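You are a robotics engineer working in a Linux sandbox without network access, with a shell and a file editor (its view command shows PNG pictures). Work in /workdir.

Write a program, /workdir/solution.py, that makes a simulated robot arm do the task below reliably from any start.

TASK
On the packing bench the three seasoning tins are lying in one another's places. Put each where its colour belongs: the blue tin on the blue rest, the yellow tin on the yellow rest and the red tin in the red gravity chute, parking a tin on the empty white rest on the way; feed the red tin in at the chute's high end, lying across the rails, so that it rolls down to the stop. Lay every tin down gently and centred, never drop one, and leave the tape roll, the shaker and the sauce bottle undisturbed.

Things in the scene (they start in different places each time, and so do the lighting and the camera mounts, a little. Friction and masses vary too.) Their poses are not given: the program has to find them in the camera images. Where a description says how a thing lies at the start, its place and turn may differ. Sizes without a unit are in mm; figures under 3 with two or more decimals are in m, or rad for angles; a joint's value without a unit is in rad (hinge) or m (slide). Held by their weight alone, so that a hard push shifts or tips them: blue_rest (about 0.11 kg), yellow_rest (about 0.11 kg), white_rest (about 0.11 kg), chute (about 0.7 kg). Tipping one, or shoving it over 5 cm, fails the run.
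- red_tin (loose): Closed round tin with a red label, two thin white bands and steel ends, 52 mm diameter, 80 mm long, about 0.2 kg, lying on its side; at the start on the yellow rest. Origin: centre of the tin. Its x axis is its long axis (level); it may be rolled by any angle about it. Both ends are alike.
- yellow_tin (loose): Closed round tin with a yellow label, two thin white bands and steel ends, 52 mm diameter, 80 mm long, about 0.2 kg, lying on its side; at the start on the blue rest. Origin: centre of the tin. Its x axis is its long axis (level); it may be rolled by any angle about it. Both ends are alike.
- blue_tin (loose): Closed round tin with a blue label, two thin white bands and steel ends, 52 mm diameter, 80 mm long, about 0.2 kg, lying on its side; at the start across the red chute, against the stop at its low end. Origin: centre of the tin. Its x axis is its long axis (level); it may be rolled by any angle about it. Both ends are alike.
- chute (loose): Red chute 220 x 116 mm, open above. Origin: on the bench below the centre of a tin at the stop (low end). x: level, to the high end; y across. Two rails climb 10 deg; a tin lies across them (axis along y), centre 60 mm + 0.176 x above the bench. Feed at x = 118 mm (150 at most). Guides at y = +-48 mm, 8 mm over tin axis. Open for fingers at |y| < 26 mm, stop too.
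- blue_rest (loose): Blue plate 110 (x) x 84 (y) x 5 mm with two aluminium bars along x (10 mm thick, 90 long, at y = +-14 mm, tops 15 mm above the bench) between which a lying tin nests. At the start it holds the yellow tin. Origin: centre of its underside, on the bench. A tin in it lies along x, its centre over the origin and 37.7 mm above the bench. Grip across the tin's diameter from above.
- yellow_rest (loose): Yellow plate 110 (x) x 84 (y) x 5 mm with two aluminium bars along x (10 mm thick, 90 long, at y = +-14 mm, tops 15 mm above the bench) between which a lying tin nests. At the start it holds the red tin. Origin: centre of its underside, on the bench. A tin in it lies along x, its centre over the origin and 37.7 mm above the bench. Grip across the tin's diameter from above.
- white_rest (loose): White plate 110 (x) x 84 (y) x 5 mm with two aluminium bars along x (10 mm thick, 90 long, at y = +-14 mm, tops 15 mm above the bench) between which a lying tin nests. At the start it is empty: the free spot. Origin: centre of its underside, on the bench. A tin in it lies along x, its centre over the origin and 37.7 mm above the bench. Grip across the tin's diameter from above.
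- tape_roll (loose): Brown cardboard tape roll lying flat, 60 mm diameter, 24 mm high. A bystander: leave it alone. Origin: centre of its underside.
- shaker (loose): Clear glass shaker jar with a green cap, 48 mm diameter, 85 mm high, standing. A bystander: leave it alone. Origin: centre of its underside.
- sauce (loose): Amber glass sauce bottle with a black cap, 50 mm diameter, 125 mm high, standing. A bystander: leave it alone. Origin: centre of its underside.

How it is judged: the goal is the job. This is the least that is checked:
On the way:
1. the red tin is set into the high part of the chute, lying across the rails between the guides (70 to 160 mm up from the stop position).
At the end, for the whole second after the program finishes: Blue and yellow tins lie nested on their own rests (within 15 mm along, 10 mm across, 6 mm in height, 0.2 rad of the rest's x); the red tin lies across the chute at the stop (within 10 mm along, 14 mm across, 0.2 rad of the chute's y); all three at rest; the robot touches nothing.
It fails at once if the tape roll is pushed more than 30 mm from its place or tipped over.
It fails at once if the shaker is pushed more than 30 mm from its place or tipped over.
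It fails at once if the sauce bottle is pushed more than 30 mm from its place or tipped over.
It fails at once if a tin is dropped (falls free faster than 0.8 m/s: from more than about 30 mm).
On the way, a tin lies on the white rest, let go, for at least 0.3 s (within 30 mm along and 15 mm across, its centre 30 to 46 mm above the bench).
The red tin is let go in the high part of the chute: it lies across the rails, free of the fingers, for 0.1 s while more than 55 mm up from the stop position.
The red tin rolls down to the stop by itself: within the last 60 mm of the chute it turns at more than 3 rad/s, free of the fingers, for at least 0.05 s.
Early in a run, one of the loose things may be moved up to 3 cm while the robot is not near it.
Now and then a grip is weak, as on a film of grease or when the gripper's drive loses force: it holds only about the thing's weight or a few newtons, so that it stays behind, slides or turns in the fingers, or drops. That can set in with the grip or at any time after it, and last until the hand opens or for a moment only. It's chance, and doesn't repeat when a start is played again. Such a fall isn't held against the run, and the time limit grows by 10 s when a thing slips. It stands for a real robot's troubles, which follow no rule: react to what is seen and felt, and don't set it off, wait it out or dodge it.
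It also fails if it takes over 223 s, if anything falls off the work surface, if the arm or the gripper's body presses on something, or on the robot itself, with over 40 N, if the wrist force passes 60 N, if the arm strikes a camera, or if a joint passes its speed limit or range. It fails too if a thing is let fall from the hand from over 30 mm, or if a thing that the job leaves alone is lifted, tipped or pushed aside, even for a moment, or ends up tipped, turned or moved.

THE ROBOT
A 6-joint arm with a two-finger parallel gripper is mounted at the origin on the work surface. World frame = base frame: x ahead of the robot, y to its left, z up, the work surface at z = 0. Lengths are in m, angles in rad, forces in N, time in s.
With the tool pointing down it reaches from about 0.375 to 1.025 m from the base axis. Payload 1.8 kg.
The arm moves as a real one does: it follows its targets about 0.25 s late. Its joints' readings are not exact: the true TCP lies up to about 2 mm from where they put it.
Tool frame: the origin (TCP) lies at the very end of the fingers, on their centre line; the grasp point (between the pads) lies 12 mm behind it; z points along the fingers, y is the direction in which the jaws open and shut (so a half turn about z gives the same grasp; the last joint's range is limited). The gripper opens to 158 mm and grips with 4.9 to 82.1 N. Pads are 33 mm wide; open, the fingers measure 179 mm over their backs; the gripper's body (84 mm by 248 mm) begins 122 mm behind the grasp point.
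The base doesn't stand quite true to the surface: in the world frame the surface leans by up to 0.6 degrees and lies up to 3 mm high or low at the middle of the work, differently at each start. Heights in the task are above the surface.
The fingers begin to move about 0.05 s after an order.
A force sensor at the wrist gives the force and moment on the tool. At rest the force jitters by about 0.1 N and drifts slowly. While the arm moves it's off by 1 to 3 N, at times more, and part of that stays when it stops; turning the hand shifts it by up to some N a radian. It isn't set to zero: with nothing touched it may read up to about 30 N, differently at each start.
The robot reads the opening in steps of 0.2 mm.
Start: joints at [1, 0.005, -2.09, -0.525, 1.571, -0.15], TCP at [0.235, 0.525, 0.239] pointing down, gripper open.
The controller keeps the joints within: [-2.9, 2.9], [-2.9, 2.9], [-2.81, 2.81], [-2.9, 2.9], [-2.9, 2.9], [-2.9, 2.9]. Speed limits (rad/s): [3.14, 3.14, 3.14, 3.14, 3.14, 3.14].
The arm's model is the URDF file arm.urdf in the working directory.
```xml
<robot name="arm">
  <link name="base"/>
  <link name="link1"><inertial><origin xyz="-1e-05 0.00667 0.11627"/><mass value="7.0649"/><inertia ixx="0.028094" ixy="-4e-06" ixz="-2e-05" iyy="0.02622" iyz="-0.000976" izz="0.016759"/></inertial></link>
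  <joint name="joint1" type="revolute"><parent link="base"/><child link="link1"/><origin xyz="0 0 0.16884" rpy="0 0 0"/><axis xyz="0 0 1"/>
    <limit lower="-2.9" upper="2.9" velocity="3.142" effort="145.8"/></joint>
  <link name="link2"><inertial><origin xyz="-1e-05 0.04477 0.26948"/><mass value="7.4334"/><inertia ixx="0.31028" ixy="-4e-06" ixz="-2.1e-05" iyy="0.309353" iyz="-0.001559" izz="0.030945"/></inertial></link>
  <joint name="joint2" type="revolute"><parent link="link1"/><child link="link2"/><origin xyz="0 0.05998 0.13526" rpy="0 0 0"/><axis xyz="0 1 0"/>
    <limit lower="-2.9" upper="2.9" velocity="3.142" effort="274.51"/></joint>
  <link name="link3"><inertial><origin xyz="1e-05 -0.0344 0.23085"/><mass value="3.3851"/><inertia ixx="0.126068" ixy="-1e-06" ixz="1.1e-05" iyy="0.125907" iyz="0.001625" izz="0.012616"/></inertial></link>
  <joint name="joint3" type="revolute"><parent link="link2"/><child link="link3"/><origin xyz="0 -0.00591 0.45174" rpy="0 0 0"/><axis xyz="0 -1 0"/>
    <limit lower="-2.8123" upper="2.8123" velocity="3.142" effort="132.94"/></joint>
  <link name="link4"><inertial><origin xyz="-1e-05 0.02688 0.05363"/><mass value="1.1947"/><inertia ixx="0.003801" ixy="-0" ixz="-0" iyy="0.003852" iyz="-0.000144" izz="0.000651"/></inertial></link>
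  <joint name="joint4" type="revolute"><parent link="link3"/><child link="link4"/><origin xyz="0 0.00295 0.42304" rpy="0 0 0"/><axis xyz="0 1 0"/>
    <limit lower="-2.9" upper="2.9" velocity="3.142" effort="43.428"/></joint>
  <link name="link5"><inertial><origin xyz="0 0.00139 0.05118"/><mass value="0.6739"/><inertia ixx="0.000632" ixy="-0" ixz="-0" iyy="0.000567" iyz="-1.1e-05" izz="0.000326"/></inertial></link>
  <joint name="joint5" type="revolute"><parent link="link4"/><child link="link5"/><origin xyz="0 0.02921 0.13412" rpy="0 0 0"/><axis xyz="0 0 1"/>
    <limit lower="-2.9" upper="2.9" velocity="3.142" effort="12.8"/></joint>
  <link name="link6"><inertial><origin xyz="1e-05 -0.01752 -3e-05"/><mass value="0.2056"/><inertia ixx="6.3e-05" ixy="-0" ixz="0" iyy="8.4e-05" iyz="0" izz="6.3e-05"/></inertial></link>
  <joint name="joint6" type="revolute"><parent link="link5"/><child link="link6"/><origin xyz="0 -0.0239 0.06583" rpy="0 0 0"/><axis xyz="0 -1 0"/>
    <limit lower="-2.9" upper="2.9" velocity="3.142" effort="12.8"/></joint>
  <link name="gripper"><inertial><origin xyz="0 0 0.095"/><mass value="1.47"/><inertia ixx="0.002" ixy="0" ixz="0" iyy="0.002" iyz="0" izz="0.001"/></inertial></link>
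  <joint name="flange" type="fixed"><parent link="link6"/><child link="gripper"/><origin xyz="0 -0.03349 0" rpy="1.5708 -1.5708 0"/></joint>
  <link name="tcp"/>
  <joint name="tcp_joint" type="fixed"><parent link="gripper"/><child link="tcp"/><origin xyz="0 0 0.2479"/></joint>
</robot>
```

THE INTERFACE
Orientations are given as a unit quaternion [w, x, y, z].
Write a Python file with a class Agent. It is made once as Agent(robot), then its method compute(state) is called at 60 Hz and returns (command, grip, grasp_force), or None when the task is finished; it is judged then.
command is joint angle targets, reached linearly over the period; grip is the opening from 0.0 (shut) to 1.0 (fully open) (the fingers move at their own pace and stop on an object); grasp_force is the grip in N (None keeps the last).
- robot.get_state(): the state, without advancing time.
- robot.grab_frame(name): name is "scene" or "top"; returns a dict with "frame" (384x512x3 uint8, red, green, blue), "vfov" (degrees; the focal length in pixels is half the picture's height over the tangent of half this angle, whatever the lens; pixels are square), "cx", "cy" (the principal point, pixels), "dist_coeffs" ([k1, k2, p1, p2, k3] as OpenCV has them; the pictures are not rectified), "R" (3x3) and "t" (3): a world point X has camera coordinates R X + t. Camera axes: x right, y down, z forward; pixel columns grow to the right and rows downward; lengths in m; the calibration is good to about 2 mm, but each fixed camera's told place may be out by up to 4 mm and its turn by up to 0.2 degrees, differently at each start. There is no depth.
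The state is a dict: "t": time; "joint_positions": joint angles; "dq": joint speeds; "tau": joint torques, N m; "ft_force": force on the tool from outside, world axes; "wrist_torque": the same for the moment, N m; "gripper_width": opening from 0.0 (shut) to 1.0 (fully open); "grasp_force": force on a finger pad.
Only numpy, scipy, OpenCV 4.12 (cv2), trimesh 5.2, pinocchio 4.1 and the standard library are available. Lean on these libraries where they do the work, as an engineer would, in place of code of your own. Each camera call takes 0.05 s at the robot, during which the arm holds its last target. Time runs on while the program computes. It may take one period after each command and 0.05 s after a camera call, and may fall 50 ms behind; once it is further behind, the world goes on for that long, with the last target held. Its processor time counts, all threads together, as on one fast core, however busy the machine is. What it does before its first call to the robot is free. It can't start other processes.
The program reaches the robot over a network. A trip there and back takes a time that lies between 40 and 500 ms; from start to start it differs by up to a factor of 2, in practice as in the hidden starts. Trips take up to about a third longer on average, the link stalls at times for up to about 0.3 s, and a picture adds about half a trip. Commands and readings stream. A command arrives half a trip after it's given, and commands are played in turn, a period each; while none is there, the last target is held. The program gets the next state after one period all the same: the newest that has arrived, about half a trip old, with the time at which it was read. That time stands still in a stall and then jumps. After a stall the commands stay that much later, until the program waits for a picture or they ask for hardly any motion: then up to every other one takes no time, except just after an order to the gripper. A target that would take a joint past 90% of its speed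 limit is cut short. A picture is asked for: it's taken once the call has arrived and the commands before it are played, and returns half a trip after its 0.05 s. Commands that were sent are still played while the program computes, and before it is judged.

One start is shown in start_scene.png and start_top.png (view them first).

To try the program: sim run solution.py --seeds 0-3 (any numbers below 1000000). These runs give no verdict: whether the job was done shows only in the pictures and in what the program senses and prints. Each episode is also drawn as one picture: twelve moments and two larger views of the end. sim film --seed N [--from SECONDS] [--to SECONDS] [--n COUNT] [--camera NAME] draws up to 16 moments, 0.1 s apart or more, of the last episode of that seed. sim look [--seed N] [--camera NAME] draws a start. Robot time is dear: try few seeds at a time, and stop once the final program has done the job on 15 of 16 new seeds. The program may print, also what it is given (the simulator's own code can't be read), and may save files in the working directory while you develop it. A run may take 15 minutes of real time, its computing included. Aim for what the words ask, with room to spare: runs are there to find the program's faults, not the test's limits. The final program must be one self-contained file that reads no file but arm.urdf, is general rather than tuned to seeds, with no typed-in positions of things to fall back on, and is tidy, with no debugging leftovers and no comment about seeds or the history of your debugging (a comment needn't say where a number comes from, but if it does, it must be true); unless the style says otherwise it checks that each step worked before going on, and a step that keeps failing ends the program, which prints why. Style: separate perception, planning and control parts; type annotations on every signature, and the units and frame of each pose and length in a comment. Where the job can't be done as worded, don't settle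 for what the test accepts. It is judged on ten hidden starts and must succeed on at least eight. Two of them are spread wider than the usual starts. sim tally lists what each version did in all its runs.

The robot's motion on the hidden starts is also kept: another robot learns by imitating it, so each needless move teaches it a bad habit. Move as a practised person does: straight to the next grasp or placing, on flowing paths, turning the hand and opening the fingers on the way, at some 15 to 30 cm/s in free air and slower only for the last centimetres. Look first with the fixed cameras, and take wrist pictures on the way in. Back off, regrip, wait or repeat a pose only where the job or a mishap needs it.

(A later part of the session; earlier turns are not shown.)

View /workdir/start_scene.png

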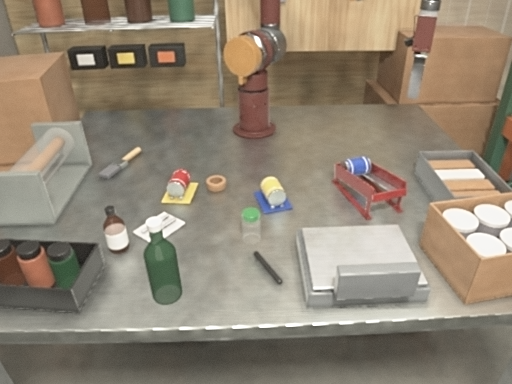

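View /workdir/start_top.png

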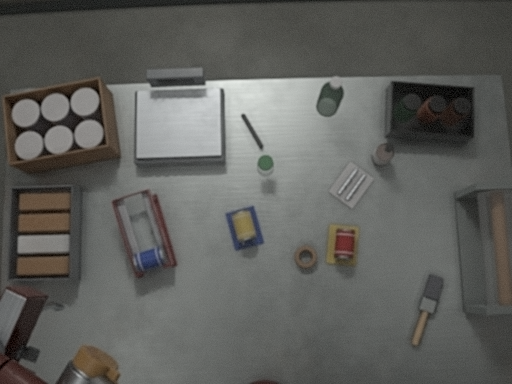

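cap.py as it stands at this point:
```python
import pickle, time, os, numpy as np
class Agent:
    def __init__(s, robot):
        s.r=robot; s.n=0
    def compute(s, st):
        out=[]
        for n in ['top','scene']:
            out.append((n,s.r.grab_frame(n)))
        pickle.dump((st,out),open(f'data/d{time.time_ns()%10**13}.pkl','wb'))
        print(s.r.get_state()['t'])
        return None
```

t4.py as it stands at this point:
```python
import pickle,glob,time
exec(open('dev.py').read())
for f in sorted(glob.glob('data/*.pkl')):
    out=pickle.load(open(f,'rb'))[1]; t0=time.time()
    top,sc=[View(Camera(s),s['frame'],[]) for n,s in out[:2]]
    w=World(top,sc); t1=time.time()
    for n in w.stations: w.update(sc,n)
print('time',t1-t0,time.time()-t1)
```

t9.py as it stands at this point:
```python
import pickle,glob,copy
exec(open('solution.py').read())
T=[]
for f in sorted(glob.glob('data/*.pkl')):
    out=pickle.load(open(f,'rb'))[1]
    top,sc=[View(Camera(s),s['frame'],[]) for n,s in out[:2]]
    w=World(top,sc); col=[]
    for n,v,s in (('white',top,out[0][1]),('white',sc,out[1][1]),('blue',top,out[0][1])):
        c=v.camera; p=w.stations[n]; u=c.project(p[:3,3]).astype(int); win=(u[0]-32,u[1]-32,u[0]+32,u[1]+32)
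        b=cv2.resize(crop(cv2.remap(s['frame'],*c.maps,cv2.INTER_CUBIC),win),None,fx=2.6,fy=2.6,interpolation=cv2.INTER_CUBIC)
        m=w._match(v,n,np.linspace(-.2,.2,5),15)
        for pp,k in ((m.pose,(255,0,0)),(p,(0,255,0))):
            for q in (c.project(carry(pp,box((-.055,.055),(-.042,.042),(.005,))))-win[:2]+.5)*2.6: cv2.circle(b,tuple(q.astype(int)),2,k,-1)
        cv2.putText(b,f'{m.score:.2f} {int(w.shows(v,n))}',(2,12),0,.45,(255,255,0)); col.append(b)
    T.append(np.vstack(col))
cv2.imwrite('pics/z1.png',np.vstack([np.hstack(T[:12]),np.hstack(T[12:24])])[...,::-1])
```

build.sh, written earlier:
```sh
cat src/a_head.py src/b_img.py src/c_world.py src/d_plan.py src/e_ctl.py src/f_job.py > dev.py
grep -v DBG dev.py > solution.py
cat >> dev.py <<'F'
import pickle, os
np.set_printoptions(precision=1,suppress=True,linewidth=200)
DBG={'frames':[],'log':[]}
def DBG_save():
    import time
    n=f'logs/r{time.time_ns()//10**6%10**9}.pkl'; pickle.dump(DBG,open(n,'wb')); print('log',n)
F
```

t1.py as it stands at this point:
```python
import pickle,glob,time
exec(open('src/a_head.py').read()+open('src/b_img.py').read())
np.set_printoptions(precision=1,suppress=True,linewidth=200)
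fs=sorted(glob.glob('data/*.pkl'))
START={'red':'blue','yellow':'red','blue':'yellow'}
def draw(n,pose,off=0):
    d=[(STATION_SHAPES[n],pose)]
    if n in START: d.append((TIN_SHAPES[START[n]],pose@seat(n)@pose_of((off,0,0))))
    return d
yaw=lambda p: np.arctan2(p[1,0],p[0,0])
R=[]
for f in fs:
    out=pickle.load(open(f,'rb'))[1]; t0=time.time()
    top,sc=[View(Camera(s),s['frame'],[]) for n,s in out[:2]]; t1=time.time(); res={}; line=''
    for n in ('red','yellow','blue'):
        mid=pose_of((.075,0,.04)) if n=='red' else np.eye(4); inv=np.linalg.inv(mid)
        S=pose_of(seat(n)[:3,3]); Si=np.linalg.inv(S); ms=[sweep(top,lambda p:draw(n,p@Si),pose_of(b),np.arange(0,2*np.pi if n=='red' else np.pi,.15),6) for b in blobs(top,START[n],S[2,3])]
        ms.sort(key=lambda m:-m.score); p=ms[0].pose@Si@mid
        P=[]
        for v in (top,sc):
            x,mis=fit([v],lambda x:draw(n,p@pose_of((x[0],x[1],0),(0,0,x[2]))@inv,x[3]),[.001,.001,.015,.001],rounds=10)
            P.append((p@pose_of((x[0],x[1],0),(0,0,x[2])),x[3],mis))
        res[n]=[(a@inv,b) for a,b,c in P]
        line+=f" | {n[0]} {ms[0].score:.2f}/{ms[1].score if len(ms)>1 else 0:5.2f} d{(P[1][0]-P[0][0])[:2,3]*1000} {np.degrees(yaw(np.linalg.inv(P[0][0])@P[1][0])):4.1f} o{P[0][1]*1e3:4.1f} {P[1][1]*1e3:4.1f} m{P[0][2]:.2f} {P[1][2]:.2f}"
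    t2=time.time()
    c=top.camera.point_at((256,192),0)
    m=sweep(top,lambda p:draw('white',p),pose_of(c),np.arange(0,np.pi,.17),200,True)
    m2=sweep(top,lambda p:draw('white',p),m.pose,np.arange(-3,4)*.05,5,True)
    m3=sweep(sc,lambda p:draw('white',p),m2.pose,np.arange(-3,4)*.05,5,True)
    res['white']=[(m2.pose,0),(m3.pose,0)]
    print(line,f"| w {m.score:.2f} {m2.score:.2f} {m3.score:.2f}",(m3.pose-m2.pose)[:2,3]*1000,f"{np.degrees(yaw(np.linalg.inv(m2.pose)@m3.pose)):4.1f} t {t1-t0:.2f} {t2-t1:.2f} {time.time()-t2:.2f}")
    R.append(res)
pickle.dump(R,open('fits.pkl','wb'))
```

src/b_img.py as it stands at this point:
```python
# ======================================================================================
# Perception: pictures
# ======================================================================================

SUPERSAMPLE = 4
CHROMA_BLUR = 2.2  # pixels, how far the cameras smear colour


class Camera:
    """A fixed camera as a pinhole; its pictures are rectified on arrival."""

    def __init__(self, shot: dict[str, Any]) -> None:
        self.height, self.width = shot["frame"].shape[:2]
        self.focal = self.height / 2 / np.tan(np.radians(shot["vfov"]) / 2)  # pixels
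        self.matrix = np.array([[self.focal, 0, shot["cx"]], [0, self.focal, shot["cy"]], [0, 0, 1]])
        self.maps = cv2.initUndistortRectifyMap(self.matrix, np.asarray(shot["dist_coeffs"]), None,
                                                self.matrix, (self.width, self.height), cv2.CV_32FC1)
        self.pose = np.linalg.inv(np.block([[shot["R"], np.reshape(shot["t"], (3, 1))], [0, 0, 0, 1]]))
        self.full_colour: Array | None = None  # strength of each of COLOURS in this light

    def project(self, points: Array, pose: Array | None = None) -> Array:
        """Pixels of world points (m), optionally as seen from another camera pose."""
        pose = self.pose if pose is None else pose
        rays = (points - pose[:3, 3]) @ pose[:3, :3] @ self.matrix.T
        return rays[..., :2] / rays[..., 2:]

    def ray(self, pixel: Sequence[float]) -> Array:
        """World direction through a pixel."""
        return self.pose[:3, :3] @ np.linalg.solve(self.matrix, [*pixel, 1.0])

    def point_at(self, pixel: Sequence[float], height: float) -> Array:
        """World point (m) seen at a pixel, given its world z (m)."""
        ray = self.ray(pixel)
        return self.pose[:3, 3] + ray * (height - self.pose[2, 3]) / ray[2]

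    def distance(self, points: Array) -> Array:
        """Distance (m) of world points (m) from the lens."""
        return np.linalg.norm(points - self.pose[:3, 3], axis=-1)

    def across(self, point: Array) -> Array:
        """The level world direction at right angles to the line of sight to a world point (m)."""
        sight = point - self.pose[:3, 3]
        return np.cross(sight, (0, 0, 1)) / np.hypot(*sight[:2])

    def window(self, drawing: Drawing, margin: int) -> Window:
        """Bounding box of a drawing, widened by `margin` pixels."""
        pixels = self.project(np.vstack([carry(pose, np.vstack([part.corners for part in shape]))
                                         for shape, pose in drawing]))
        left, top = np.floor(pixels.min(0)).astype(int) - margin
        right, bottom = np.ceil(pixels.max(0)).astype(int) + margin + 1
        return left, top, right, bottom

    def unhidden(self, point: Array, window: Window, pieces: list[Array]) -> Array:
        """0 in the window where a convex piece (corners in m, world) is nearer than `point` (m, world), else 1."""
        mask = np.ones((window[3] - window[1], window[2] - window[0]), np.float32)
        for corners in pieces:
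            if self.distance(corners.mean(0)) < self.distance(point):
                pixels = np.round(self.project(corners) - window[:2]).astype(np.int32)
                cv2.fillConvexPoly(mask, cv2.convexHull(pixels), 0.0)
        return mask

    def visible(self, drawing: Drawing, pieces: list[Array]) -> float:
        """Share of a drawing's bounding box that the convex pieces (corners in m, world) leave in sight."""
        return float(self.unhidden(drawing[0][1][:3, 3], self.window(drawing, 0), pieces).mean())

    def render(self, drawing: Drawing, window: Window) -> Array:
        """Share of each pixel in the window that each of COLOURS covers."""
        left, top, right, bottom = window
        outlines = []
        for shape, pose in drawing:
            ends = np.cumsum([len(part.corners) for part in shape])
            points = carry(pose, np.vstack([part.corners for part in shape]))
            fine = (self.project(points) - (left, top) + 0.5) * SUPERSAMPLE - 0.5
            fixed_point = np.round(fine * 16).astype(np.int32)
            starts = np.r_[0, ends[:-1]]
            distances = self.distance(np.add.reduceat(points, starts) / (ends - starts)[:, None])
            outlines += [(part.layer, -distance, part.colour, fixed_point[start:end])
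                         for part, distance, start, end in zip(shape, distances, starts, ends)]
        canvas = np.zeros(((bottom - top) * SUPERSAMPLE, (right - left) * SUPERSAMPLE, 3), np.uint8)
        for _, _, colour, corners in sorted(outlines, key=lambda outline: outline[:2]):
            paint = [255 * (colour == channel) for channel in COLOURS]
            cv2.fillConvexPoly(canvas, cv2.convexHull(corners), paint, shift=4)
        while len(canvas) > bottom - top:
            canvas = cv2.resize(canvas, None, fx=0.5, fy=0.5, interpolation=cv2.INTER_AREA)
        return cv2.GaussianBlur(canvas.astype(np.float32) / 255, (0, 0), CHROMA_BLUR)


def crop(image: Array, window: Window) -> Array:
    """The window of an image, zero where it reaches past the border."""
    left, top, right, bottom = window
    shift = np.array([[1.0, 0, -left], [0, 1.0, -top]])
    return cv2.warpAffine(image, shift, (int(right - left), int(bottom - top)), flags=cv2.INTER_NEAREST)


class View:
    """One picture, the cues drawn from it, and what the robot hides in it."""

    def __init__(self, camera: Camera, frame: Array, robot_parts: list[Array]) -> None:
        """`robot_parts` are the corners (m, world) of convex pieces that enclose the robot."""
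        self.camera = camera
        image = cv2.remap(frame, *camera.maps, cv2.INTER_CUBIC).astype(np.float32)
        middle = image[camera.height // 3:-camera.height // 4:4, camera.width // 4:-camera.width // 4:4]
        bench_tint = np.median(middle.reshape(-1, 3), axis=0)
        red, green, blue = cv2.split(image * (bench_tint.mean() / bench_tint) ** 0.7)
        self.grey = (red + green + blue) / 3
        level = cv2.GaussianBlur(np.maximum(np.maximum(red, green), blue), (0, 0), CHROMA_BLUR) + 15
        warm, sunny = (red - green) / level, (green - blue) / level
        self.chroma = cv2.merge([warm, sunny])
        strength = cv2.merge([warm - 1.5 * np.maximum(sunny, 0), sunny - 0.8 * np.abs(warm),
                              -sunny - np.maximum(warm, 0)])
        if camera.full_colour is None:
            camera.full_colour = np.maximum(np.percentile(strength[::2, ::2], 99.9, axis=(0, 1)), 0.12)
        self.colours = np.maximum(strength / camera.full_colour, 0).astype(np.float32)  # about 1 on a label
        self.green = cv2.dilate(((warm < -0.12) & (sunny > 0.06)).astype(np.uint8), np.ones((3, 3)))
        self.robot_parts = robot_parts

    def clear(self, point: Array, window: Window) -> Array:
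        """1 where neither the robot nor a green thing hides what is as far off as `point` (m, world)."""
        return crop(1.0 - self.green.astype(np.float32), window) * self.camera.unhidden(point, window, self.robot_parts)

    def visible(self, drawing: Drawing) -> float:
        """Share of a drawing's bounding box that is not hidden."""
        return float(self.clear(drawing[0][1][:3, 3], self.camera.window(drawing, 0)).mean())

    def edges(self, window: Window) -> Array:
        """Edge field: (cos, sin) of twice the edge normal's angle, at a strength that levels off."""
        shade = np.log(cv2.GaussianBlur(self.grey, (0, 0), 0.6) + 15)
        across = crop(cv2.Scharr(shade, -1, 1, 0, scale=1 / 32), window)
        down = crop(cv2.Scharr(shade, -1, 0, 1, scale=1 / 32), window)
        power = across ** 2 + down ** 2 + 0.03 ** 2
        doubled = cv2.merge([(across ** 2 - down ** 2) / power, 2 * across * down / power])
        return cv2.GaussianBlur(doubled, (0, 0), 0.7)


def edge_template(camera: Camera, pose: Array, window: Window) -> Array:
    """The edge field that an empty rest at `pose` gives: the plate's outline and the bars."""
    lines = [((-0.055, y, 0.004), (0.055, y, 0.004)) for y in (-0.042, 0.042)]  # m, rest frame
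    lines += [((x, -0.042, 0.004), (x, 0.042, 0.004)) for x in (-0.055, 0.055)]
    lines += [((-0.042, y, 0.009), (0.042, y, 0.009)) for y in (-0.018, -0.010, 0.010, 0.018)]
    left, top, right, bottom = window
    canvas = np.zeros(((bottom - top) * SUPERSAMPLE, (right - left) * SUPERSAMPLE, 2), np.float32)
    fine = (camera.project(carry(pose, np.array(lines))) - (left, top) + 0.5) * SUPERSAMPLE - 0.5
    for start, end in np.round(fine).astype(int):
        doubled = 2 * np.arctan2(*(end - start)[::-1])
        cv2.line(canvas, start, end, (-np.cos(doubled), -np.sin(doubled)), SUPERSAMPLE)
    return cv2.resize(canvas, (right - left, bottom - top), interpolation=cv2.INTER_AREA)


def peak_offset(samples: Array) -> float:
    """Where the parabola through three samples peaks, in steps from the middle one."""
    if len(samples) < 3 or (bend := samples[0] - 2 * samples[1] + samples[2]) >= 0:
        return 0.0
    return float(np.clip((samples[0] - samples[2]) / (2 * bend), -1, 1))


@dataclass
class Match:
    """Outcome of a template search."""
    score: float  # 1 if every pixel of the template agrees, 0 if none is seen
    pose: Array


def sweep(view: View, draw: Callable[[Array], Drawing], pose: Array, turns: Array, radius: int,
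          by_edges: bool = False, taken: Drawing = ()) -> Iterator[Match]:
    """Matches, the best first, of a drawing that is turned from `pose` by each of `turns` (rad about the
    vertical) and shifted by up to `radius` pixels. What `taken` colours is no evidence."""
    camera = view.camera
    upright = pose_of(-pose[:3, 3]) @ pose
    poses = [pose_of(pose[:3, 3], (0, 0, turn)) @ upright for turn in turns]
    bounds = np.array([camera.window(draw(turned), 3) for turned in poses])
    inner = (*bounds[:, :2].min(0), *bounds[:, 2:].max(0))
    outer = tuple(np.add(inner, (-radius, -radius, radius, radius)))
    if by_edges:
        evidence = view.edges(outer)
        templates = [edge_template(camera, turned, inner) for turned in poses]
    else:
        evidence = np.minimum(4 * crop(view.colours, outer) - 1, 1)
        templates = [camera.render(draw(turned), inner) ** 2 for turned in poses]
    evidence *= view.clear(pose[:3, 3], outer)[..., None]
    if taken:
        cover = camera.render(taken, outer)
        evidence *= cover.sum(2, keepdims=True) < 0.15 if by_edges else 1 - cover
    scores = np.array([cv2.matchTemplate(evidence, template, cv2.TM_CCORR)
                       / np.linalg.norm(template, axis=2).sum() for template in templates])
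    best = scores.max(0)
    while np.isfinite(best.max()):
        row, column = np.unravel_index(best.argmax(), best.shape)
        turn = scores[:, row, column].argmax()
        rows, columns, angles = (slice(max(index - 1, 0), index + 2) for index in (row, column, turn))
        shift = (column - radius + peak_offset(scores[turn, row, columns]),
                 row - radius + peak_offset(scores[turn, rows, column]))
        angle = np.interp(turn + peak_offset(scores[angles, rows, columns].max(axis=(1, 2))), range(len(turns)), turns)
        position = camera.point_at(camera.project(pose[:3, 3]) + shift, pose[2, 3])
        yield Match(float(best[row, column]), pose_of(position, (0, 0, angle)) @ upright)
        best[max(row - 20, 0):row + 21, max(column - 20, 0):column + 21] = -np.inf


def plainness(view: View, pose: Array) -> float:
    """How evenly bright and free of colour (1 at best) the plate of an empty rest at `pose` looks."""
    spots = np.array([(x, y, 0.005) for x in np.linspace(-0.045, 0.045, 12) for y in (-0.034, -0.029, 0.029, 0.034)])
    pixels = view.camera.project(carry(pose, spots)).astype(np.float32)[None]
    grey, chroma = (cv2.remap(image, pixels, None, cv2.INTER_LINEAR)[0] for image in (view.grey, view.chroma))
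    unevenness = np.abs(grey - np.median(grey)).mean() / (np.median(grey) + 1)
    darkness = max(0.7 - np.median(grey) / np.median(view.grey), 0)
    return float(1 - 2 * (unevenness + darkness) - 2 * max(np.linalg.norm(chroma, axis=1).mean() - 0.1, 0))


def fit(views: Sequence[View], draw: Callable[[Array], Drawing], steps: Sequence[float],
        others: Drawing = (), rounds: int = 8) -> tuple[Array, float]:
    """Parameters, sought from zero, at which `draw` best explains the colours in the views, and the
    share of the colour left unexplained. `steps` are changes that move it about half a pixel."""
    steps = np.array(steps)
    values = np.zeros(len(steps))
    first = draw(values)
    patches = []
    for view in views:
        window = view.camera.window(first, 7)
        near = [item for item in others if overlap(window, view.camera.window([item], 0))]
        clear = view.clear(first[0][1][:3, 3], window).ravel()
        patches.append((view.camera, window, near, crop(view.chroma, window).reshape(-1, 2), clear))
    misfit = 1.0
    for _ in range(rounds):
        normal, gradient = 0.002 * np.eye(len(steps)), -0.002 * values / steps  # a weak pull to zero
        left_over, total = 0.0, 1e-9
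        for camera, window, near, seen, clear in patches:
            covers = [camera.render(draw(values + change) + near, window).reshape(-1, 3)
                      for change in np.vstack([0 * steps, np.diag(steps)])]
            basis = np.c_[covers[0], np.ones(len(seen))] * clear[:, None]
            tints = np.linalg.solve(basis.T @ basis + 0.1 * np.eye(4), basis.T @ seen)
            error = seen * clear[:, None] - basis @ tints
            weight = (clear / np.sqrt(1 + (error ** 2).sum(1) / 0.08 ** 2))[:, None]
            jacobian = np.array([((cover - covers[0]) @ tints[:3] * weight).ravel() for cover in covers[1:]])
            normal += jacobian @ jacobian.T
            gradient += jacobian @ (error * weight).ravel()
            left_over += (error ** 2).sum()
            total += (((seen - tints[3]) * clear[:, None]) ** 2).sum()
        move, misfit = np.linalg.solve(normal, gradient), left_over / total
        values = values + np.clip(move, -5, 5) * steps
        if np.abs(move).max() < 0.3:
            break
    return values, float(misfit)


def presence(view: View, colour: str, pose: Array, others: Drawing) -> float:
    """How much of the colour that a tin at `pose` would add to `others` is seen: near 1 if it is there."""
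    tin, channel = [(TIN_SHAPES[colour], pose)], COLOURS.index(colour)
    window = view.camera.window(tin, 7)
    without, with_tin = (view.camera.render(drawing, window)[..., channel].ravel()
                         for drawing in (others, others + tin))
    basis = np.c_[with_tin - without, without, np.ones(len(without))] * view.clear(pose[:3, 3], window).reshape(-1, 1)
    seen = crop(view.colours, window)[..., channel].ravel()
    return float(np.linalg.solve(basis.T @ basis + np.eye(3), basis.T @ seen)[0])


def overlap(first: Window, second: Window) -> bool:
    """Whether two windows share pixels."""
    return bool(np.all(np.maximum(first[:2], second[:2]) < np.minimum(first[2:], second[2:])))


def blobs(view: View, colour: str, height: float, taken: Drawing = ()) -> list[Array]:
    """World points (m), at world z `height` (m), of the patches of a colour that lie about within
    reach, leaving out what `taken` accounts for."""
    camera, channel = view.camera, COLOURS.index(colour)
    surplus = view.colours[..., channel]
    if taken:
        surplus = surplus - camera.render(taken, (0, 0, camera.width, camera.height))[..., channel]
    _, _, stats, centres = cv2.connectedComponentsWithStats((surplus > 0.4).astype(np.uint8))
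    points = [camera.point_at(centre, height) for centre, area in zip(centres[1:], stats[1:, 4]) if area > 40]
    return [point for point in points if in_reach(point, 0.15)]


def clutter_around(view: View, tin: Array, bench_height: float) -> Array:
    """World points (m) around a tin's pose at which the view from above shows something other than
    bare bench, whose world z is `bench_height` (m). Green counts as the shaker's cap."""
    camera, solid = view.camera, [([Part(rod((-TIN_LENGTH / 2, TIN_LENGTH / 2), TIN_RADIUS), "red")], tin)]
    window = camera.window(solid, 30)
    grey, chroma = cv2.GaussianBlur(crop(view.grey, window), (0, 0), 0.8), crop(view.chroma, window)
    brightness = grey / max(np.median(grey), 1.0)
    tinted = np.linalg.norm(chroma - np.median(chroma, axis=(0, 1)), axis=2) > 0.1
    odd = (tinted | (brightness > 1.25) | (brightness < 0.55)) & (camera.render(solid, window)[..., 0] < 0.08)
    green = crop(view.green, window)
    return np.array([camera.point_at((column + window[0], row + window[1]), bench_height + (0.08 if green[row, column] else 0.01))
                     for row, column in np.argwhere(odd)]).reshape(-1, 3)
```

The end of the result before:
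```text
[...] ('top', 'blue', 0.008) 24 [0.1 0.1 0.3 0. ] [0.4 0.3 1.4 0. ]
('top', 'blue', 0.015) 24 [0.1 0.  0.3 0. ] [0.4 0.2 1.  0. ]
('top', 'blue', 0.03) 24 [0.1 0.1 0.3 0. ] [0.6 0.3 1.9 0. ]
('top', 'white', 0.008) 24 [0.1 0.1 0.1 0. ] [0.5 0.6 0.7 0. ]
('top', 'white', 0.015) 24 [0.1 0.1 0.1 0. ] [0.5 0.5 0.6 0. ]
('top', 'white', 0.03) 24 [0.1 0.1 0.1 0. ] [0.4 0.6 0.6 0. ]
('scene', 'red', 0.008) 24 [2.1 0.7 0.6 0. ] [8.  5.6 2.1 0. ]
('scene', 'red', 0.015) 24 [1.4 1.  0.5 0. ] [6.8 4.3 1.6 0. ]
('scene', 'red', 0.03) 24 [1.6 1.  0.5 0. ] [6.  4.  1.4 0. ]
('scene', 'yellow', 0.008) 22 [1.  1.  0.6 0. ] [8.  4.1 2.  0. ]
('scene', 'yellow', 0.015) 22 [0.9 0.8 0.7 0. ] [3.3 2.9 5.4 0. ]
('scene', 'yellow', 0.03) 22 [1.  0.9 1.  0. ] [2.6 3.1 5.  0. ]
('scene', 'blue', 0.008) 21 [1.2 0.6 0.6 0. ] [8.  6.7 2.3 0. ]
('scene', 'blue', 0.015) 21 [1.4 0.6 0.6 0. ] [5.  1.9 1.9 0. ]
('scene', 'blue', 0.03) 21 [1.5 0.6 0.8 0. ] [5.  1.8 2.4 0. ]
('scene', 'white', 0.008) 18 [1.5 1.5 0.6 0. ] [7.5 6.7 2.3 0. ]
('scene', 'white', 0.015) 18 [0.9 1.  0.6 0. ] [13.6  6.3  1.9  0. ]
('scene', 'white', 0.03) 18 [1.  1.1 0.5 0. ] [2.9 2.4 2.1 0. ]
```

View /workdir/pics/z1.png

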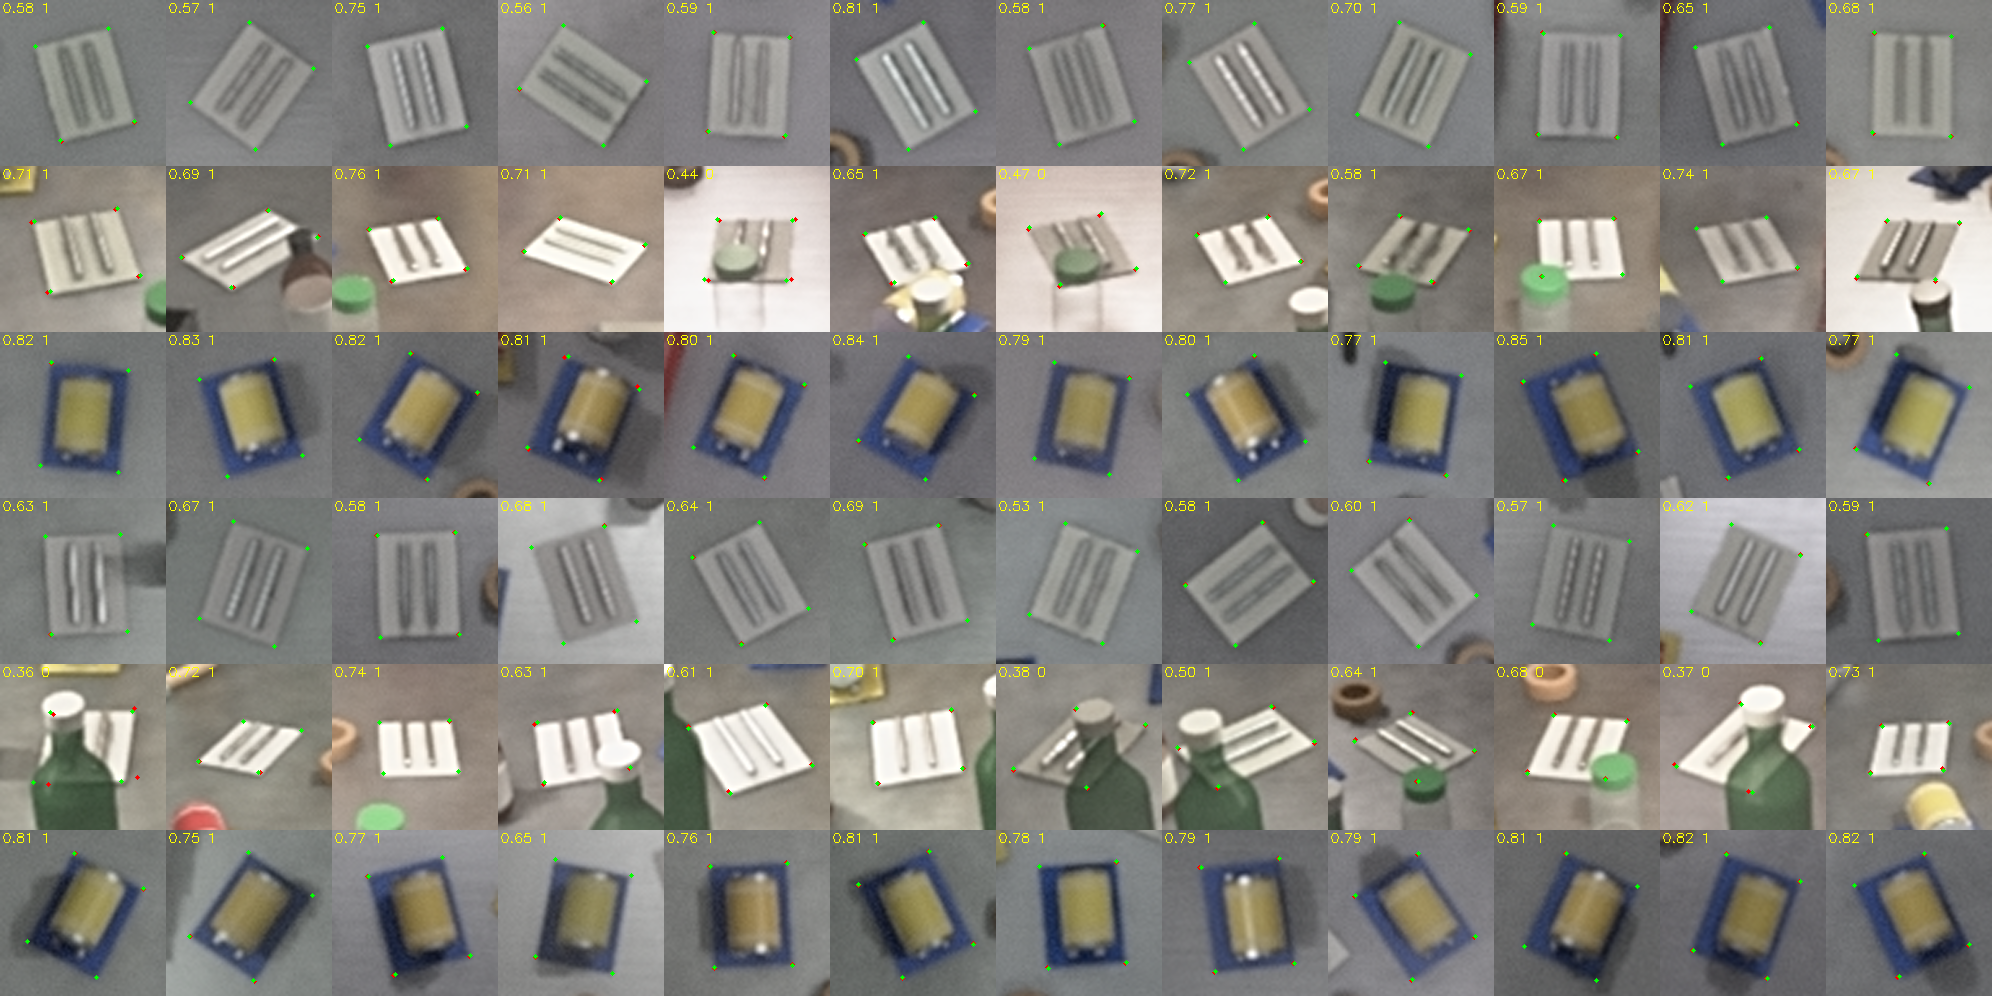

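```bash
cd /workdir; python - <<'E'
def rep(s,a,b):
    assert a in s,a
    return s.replace(a,b)
s=open('src/b_img.py').read()
a=s.index("def edge_template("); b=s.index("def peak_offset")
s=s[:a]+'''def edge_template(camera: Camera, pose: Array, window: Window) -> Array:
    """Weights for the edge field of an empty rest at `pose`: for the plate's outline and the bars, and
    against edges that run on past the plate's ends. A perfect match sums to 1."""
    sides, flanks = (-0.042, 0.042), (-0.018, -0.010, 0.010, 0.018)  # m, rest frame, as are the lines
    wanted = [((-0.055, y, 0.004), (0.055, y, 0.004)) for y in sides]
    wanted += [((x, -0.042, 0.004), (x, 0.042, 0.004)) for x in (-0.055, 0.055)]
    wanted += [((-0.042, y, 0.009), (0.042, y, 0.009)) for y in flanks]
    unwanted = [((end * 0.064, y, 0.006), (end * 0.090, y, 0.006)) for y in sides + flanks for end in (-1, 1)]
    left, top, right, bottom = window
    fields = []
    for lines in (wanted, unwanted):
        canvas = np.zeros(((bottom - top) * SUPERSAMPLE, (right - left) * SUPERSAMPLE, 2), np.float32)
        fine = (camera.project(carry(pose, np.array(lines))) - (left, top) + 0.5) * SUPERSAMPLE - 0.5
        for start, end in np.round(fine).astype(int):
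            doubled = 2 * np.arctan2(*(end - start)[::-1])
            cv2.line(canvas, start, end, (-np.cos(doubled), -np.sin(doubled)), SUPERSAMPLE)
        fields.append(cv2.resize(canvas, (right - left, bottom - top), interpolation=cv2.INTER_AREA))
    return (fields[0] - fields[1]) / np.linalg.norm(fields[0], axis=2).sum()


'''+s[b:]
s=rep(s,"camera.window(draw(turned), 3)","camera.window(draw(turned), 14 if by_edges else 3)")
s=rep(s,'''        templates = [camera.render(draw(turned), inner) ** 2 for turned in poses]
''','''        covers = [camera.render(draw(turned), inner) ** 2 for turned in poses]
        templates = [cover / cover.sum() for cover in covers]
''')
s=rep(s,'''cv2.TM_CCORR)
                       / np.linalg.norm(template, axis=2).sum() for template''','''cv2.TM_CCORR) for template''')
open('src/b_img.py','w').write(s)
E
sh build.sh; sim run cap.py --seeds 100-147 >/dev/null; export OMP_NUM_THREADS=1; python t4.py > o.txt; grep -E "MOVED|time" o.txt; grep "DBG white" o.txt | tr -d '[](),' | awk '{print $3-$7,$0}' | sort -n | head -8;  grep side o.txt | sed 's/.*across //' | sort -n | sed -n '1,3p;$p'; grep -E "DBG find (red|yellow|blue)" o.txt | python -c "
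import sys
r=[sorted(eval(l[l.index('['):]))[::-1]+[-1] for l in sys.stdin]; print(min(x[0] for x in r),max(x[1] for x in r))"; grep align o.txt | awk '{print $NF}' | sort -n | tail -3
sed -i 's/^cv2.imwrite.*/T=[t[:332] for t in T[-72:]]; cv2.imwrite("pics\/z1.png",np.vstack([np.hstack(T[i:i+12]) for i in range(0,72,12)])[...,::-1])/' t9.py; python t9.py
```

View /workdir/pics/z1.png

```text
DBG update white top=False score 0.52 shift [-0.3  5.4] MOVED 
time 1.4261419773101807 0.12569046020507812
0.3 DBG white 0.72 0.57 0.97 0.33 0.42 0.29 0.94 0.29 0.24 0.31 0.54 0.16
0.31 DBG white 0.78 0.52 0.96 0.56 0.47 0.43 0.84 0.21 0.39 0.43 0.79 0.11
0.35 DBG white 0.79 0.55 0.96 0.53 0.44 0.33 0.93 0.25 0.25 0.32 0.42 0.23
0.35 DBG white 0.87 0.63 0.87 0.64 0.52 0.31 0.91 0.48 0.36 0.32 0.93 0.13
0.36 DBG white 0.75 0.54 0.97 0.46 0.39 0.29 0.97 0.22 0.33 0.31 0.74 0.2
0.37 DBG white 0.85 0.63 0.94 0.52 0.48 0.34 0.95 0.31 0.43 0.31 0.87 0.32
0.4 DBG white 0.87 0.48 0.96 0.83 0.47 0.42 0.79 0.28 0.45 0.4 0.78 0.28
0.41 DBG white 0.84 0.66 0.97 0.39 0.43 0.35 0.89 0.24 0.42 0.32 0.94 0.23
-3.1 misfit 0.23
-2.2 misfit 0.14
-2.2 misfit 0.24
5.4 misfit 0.24
0.48 0.05
1.5955124988076541
1.6121218147577319
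2.142029279866241
```

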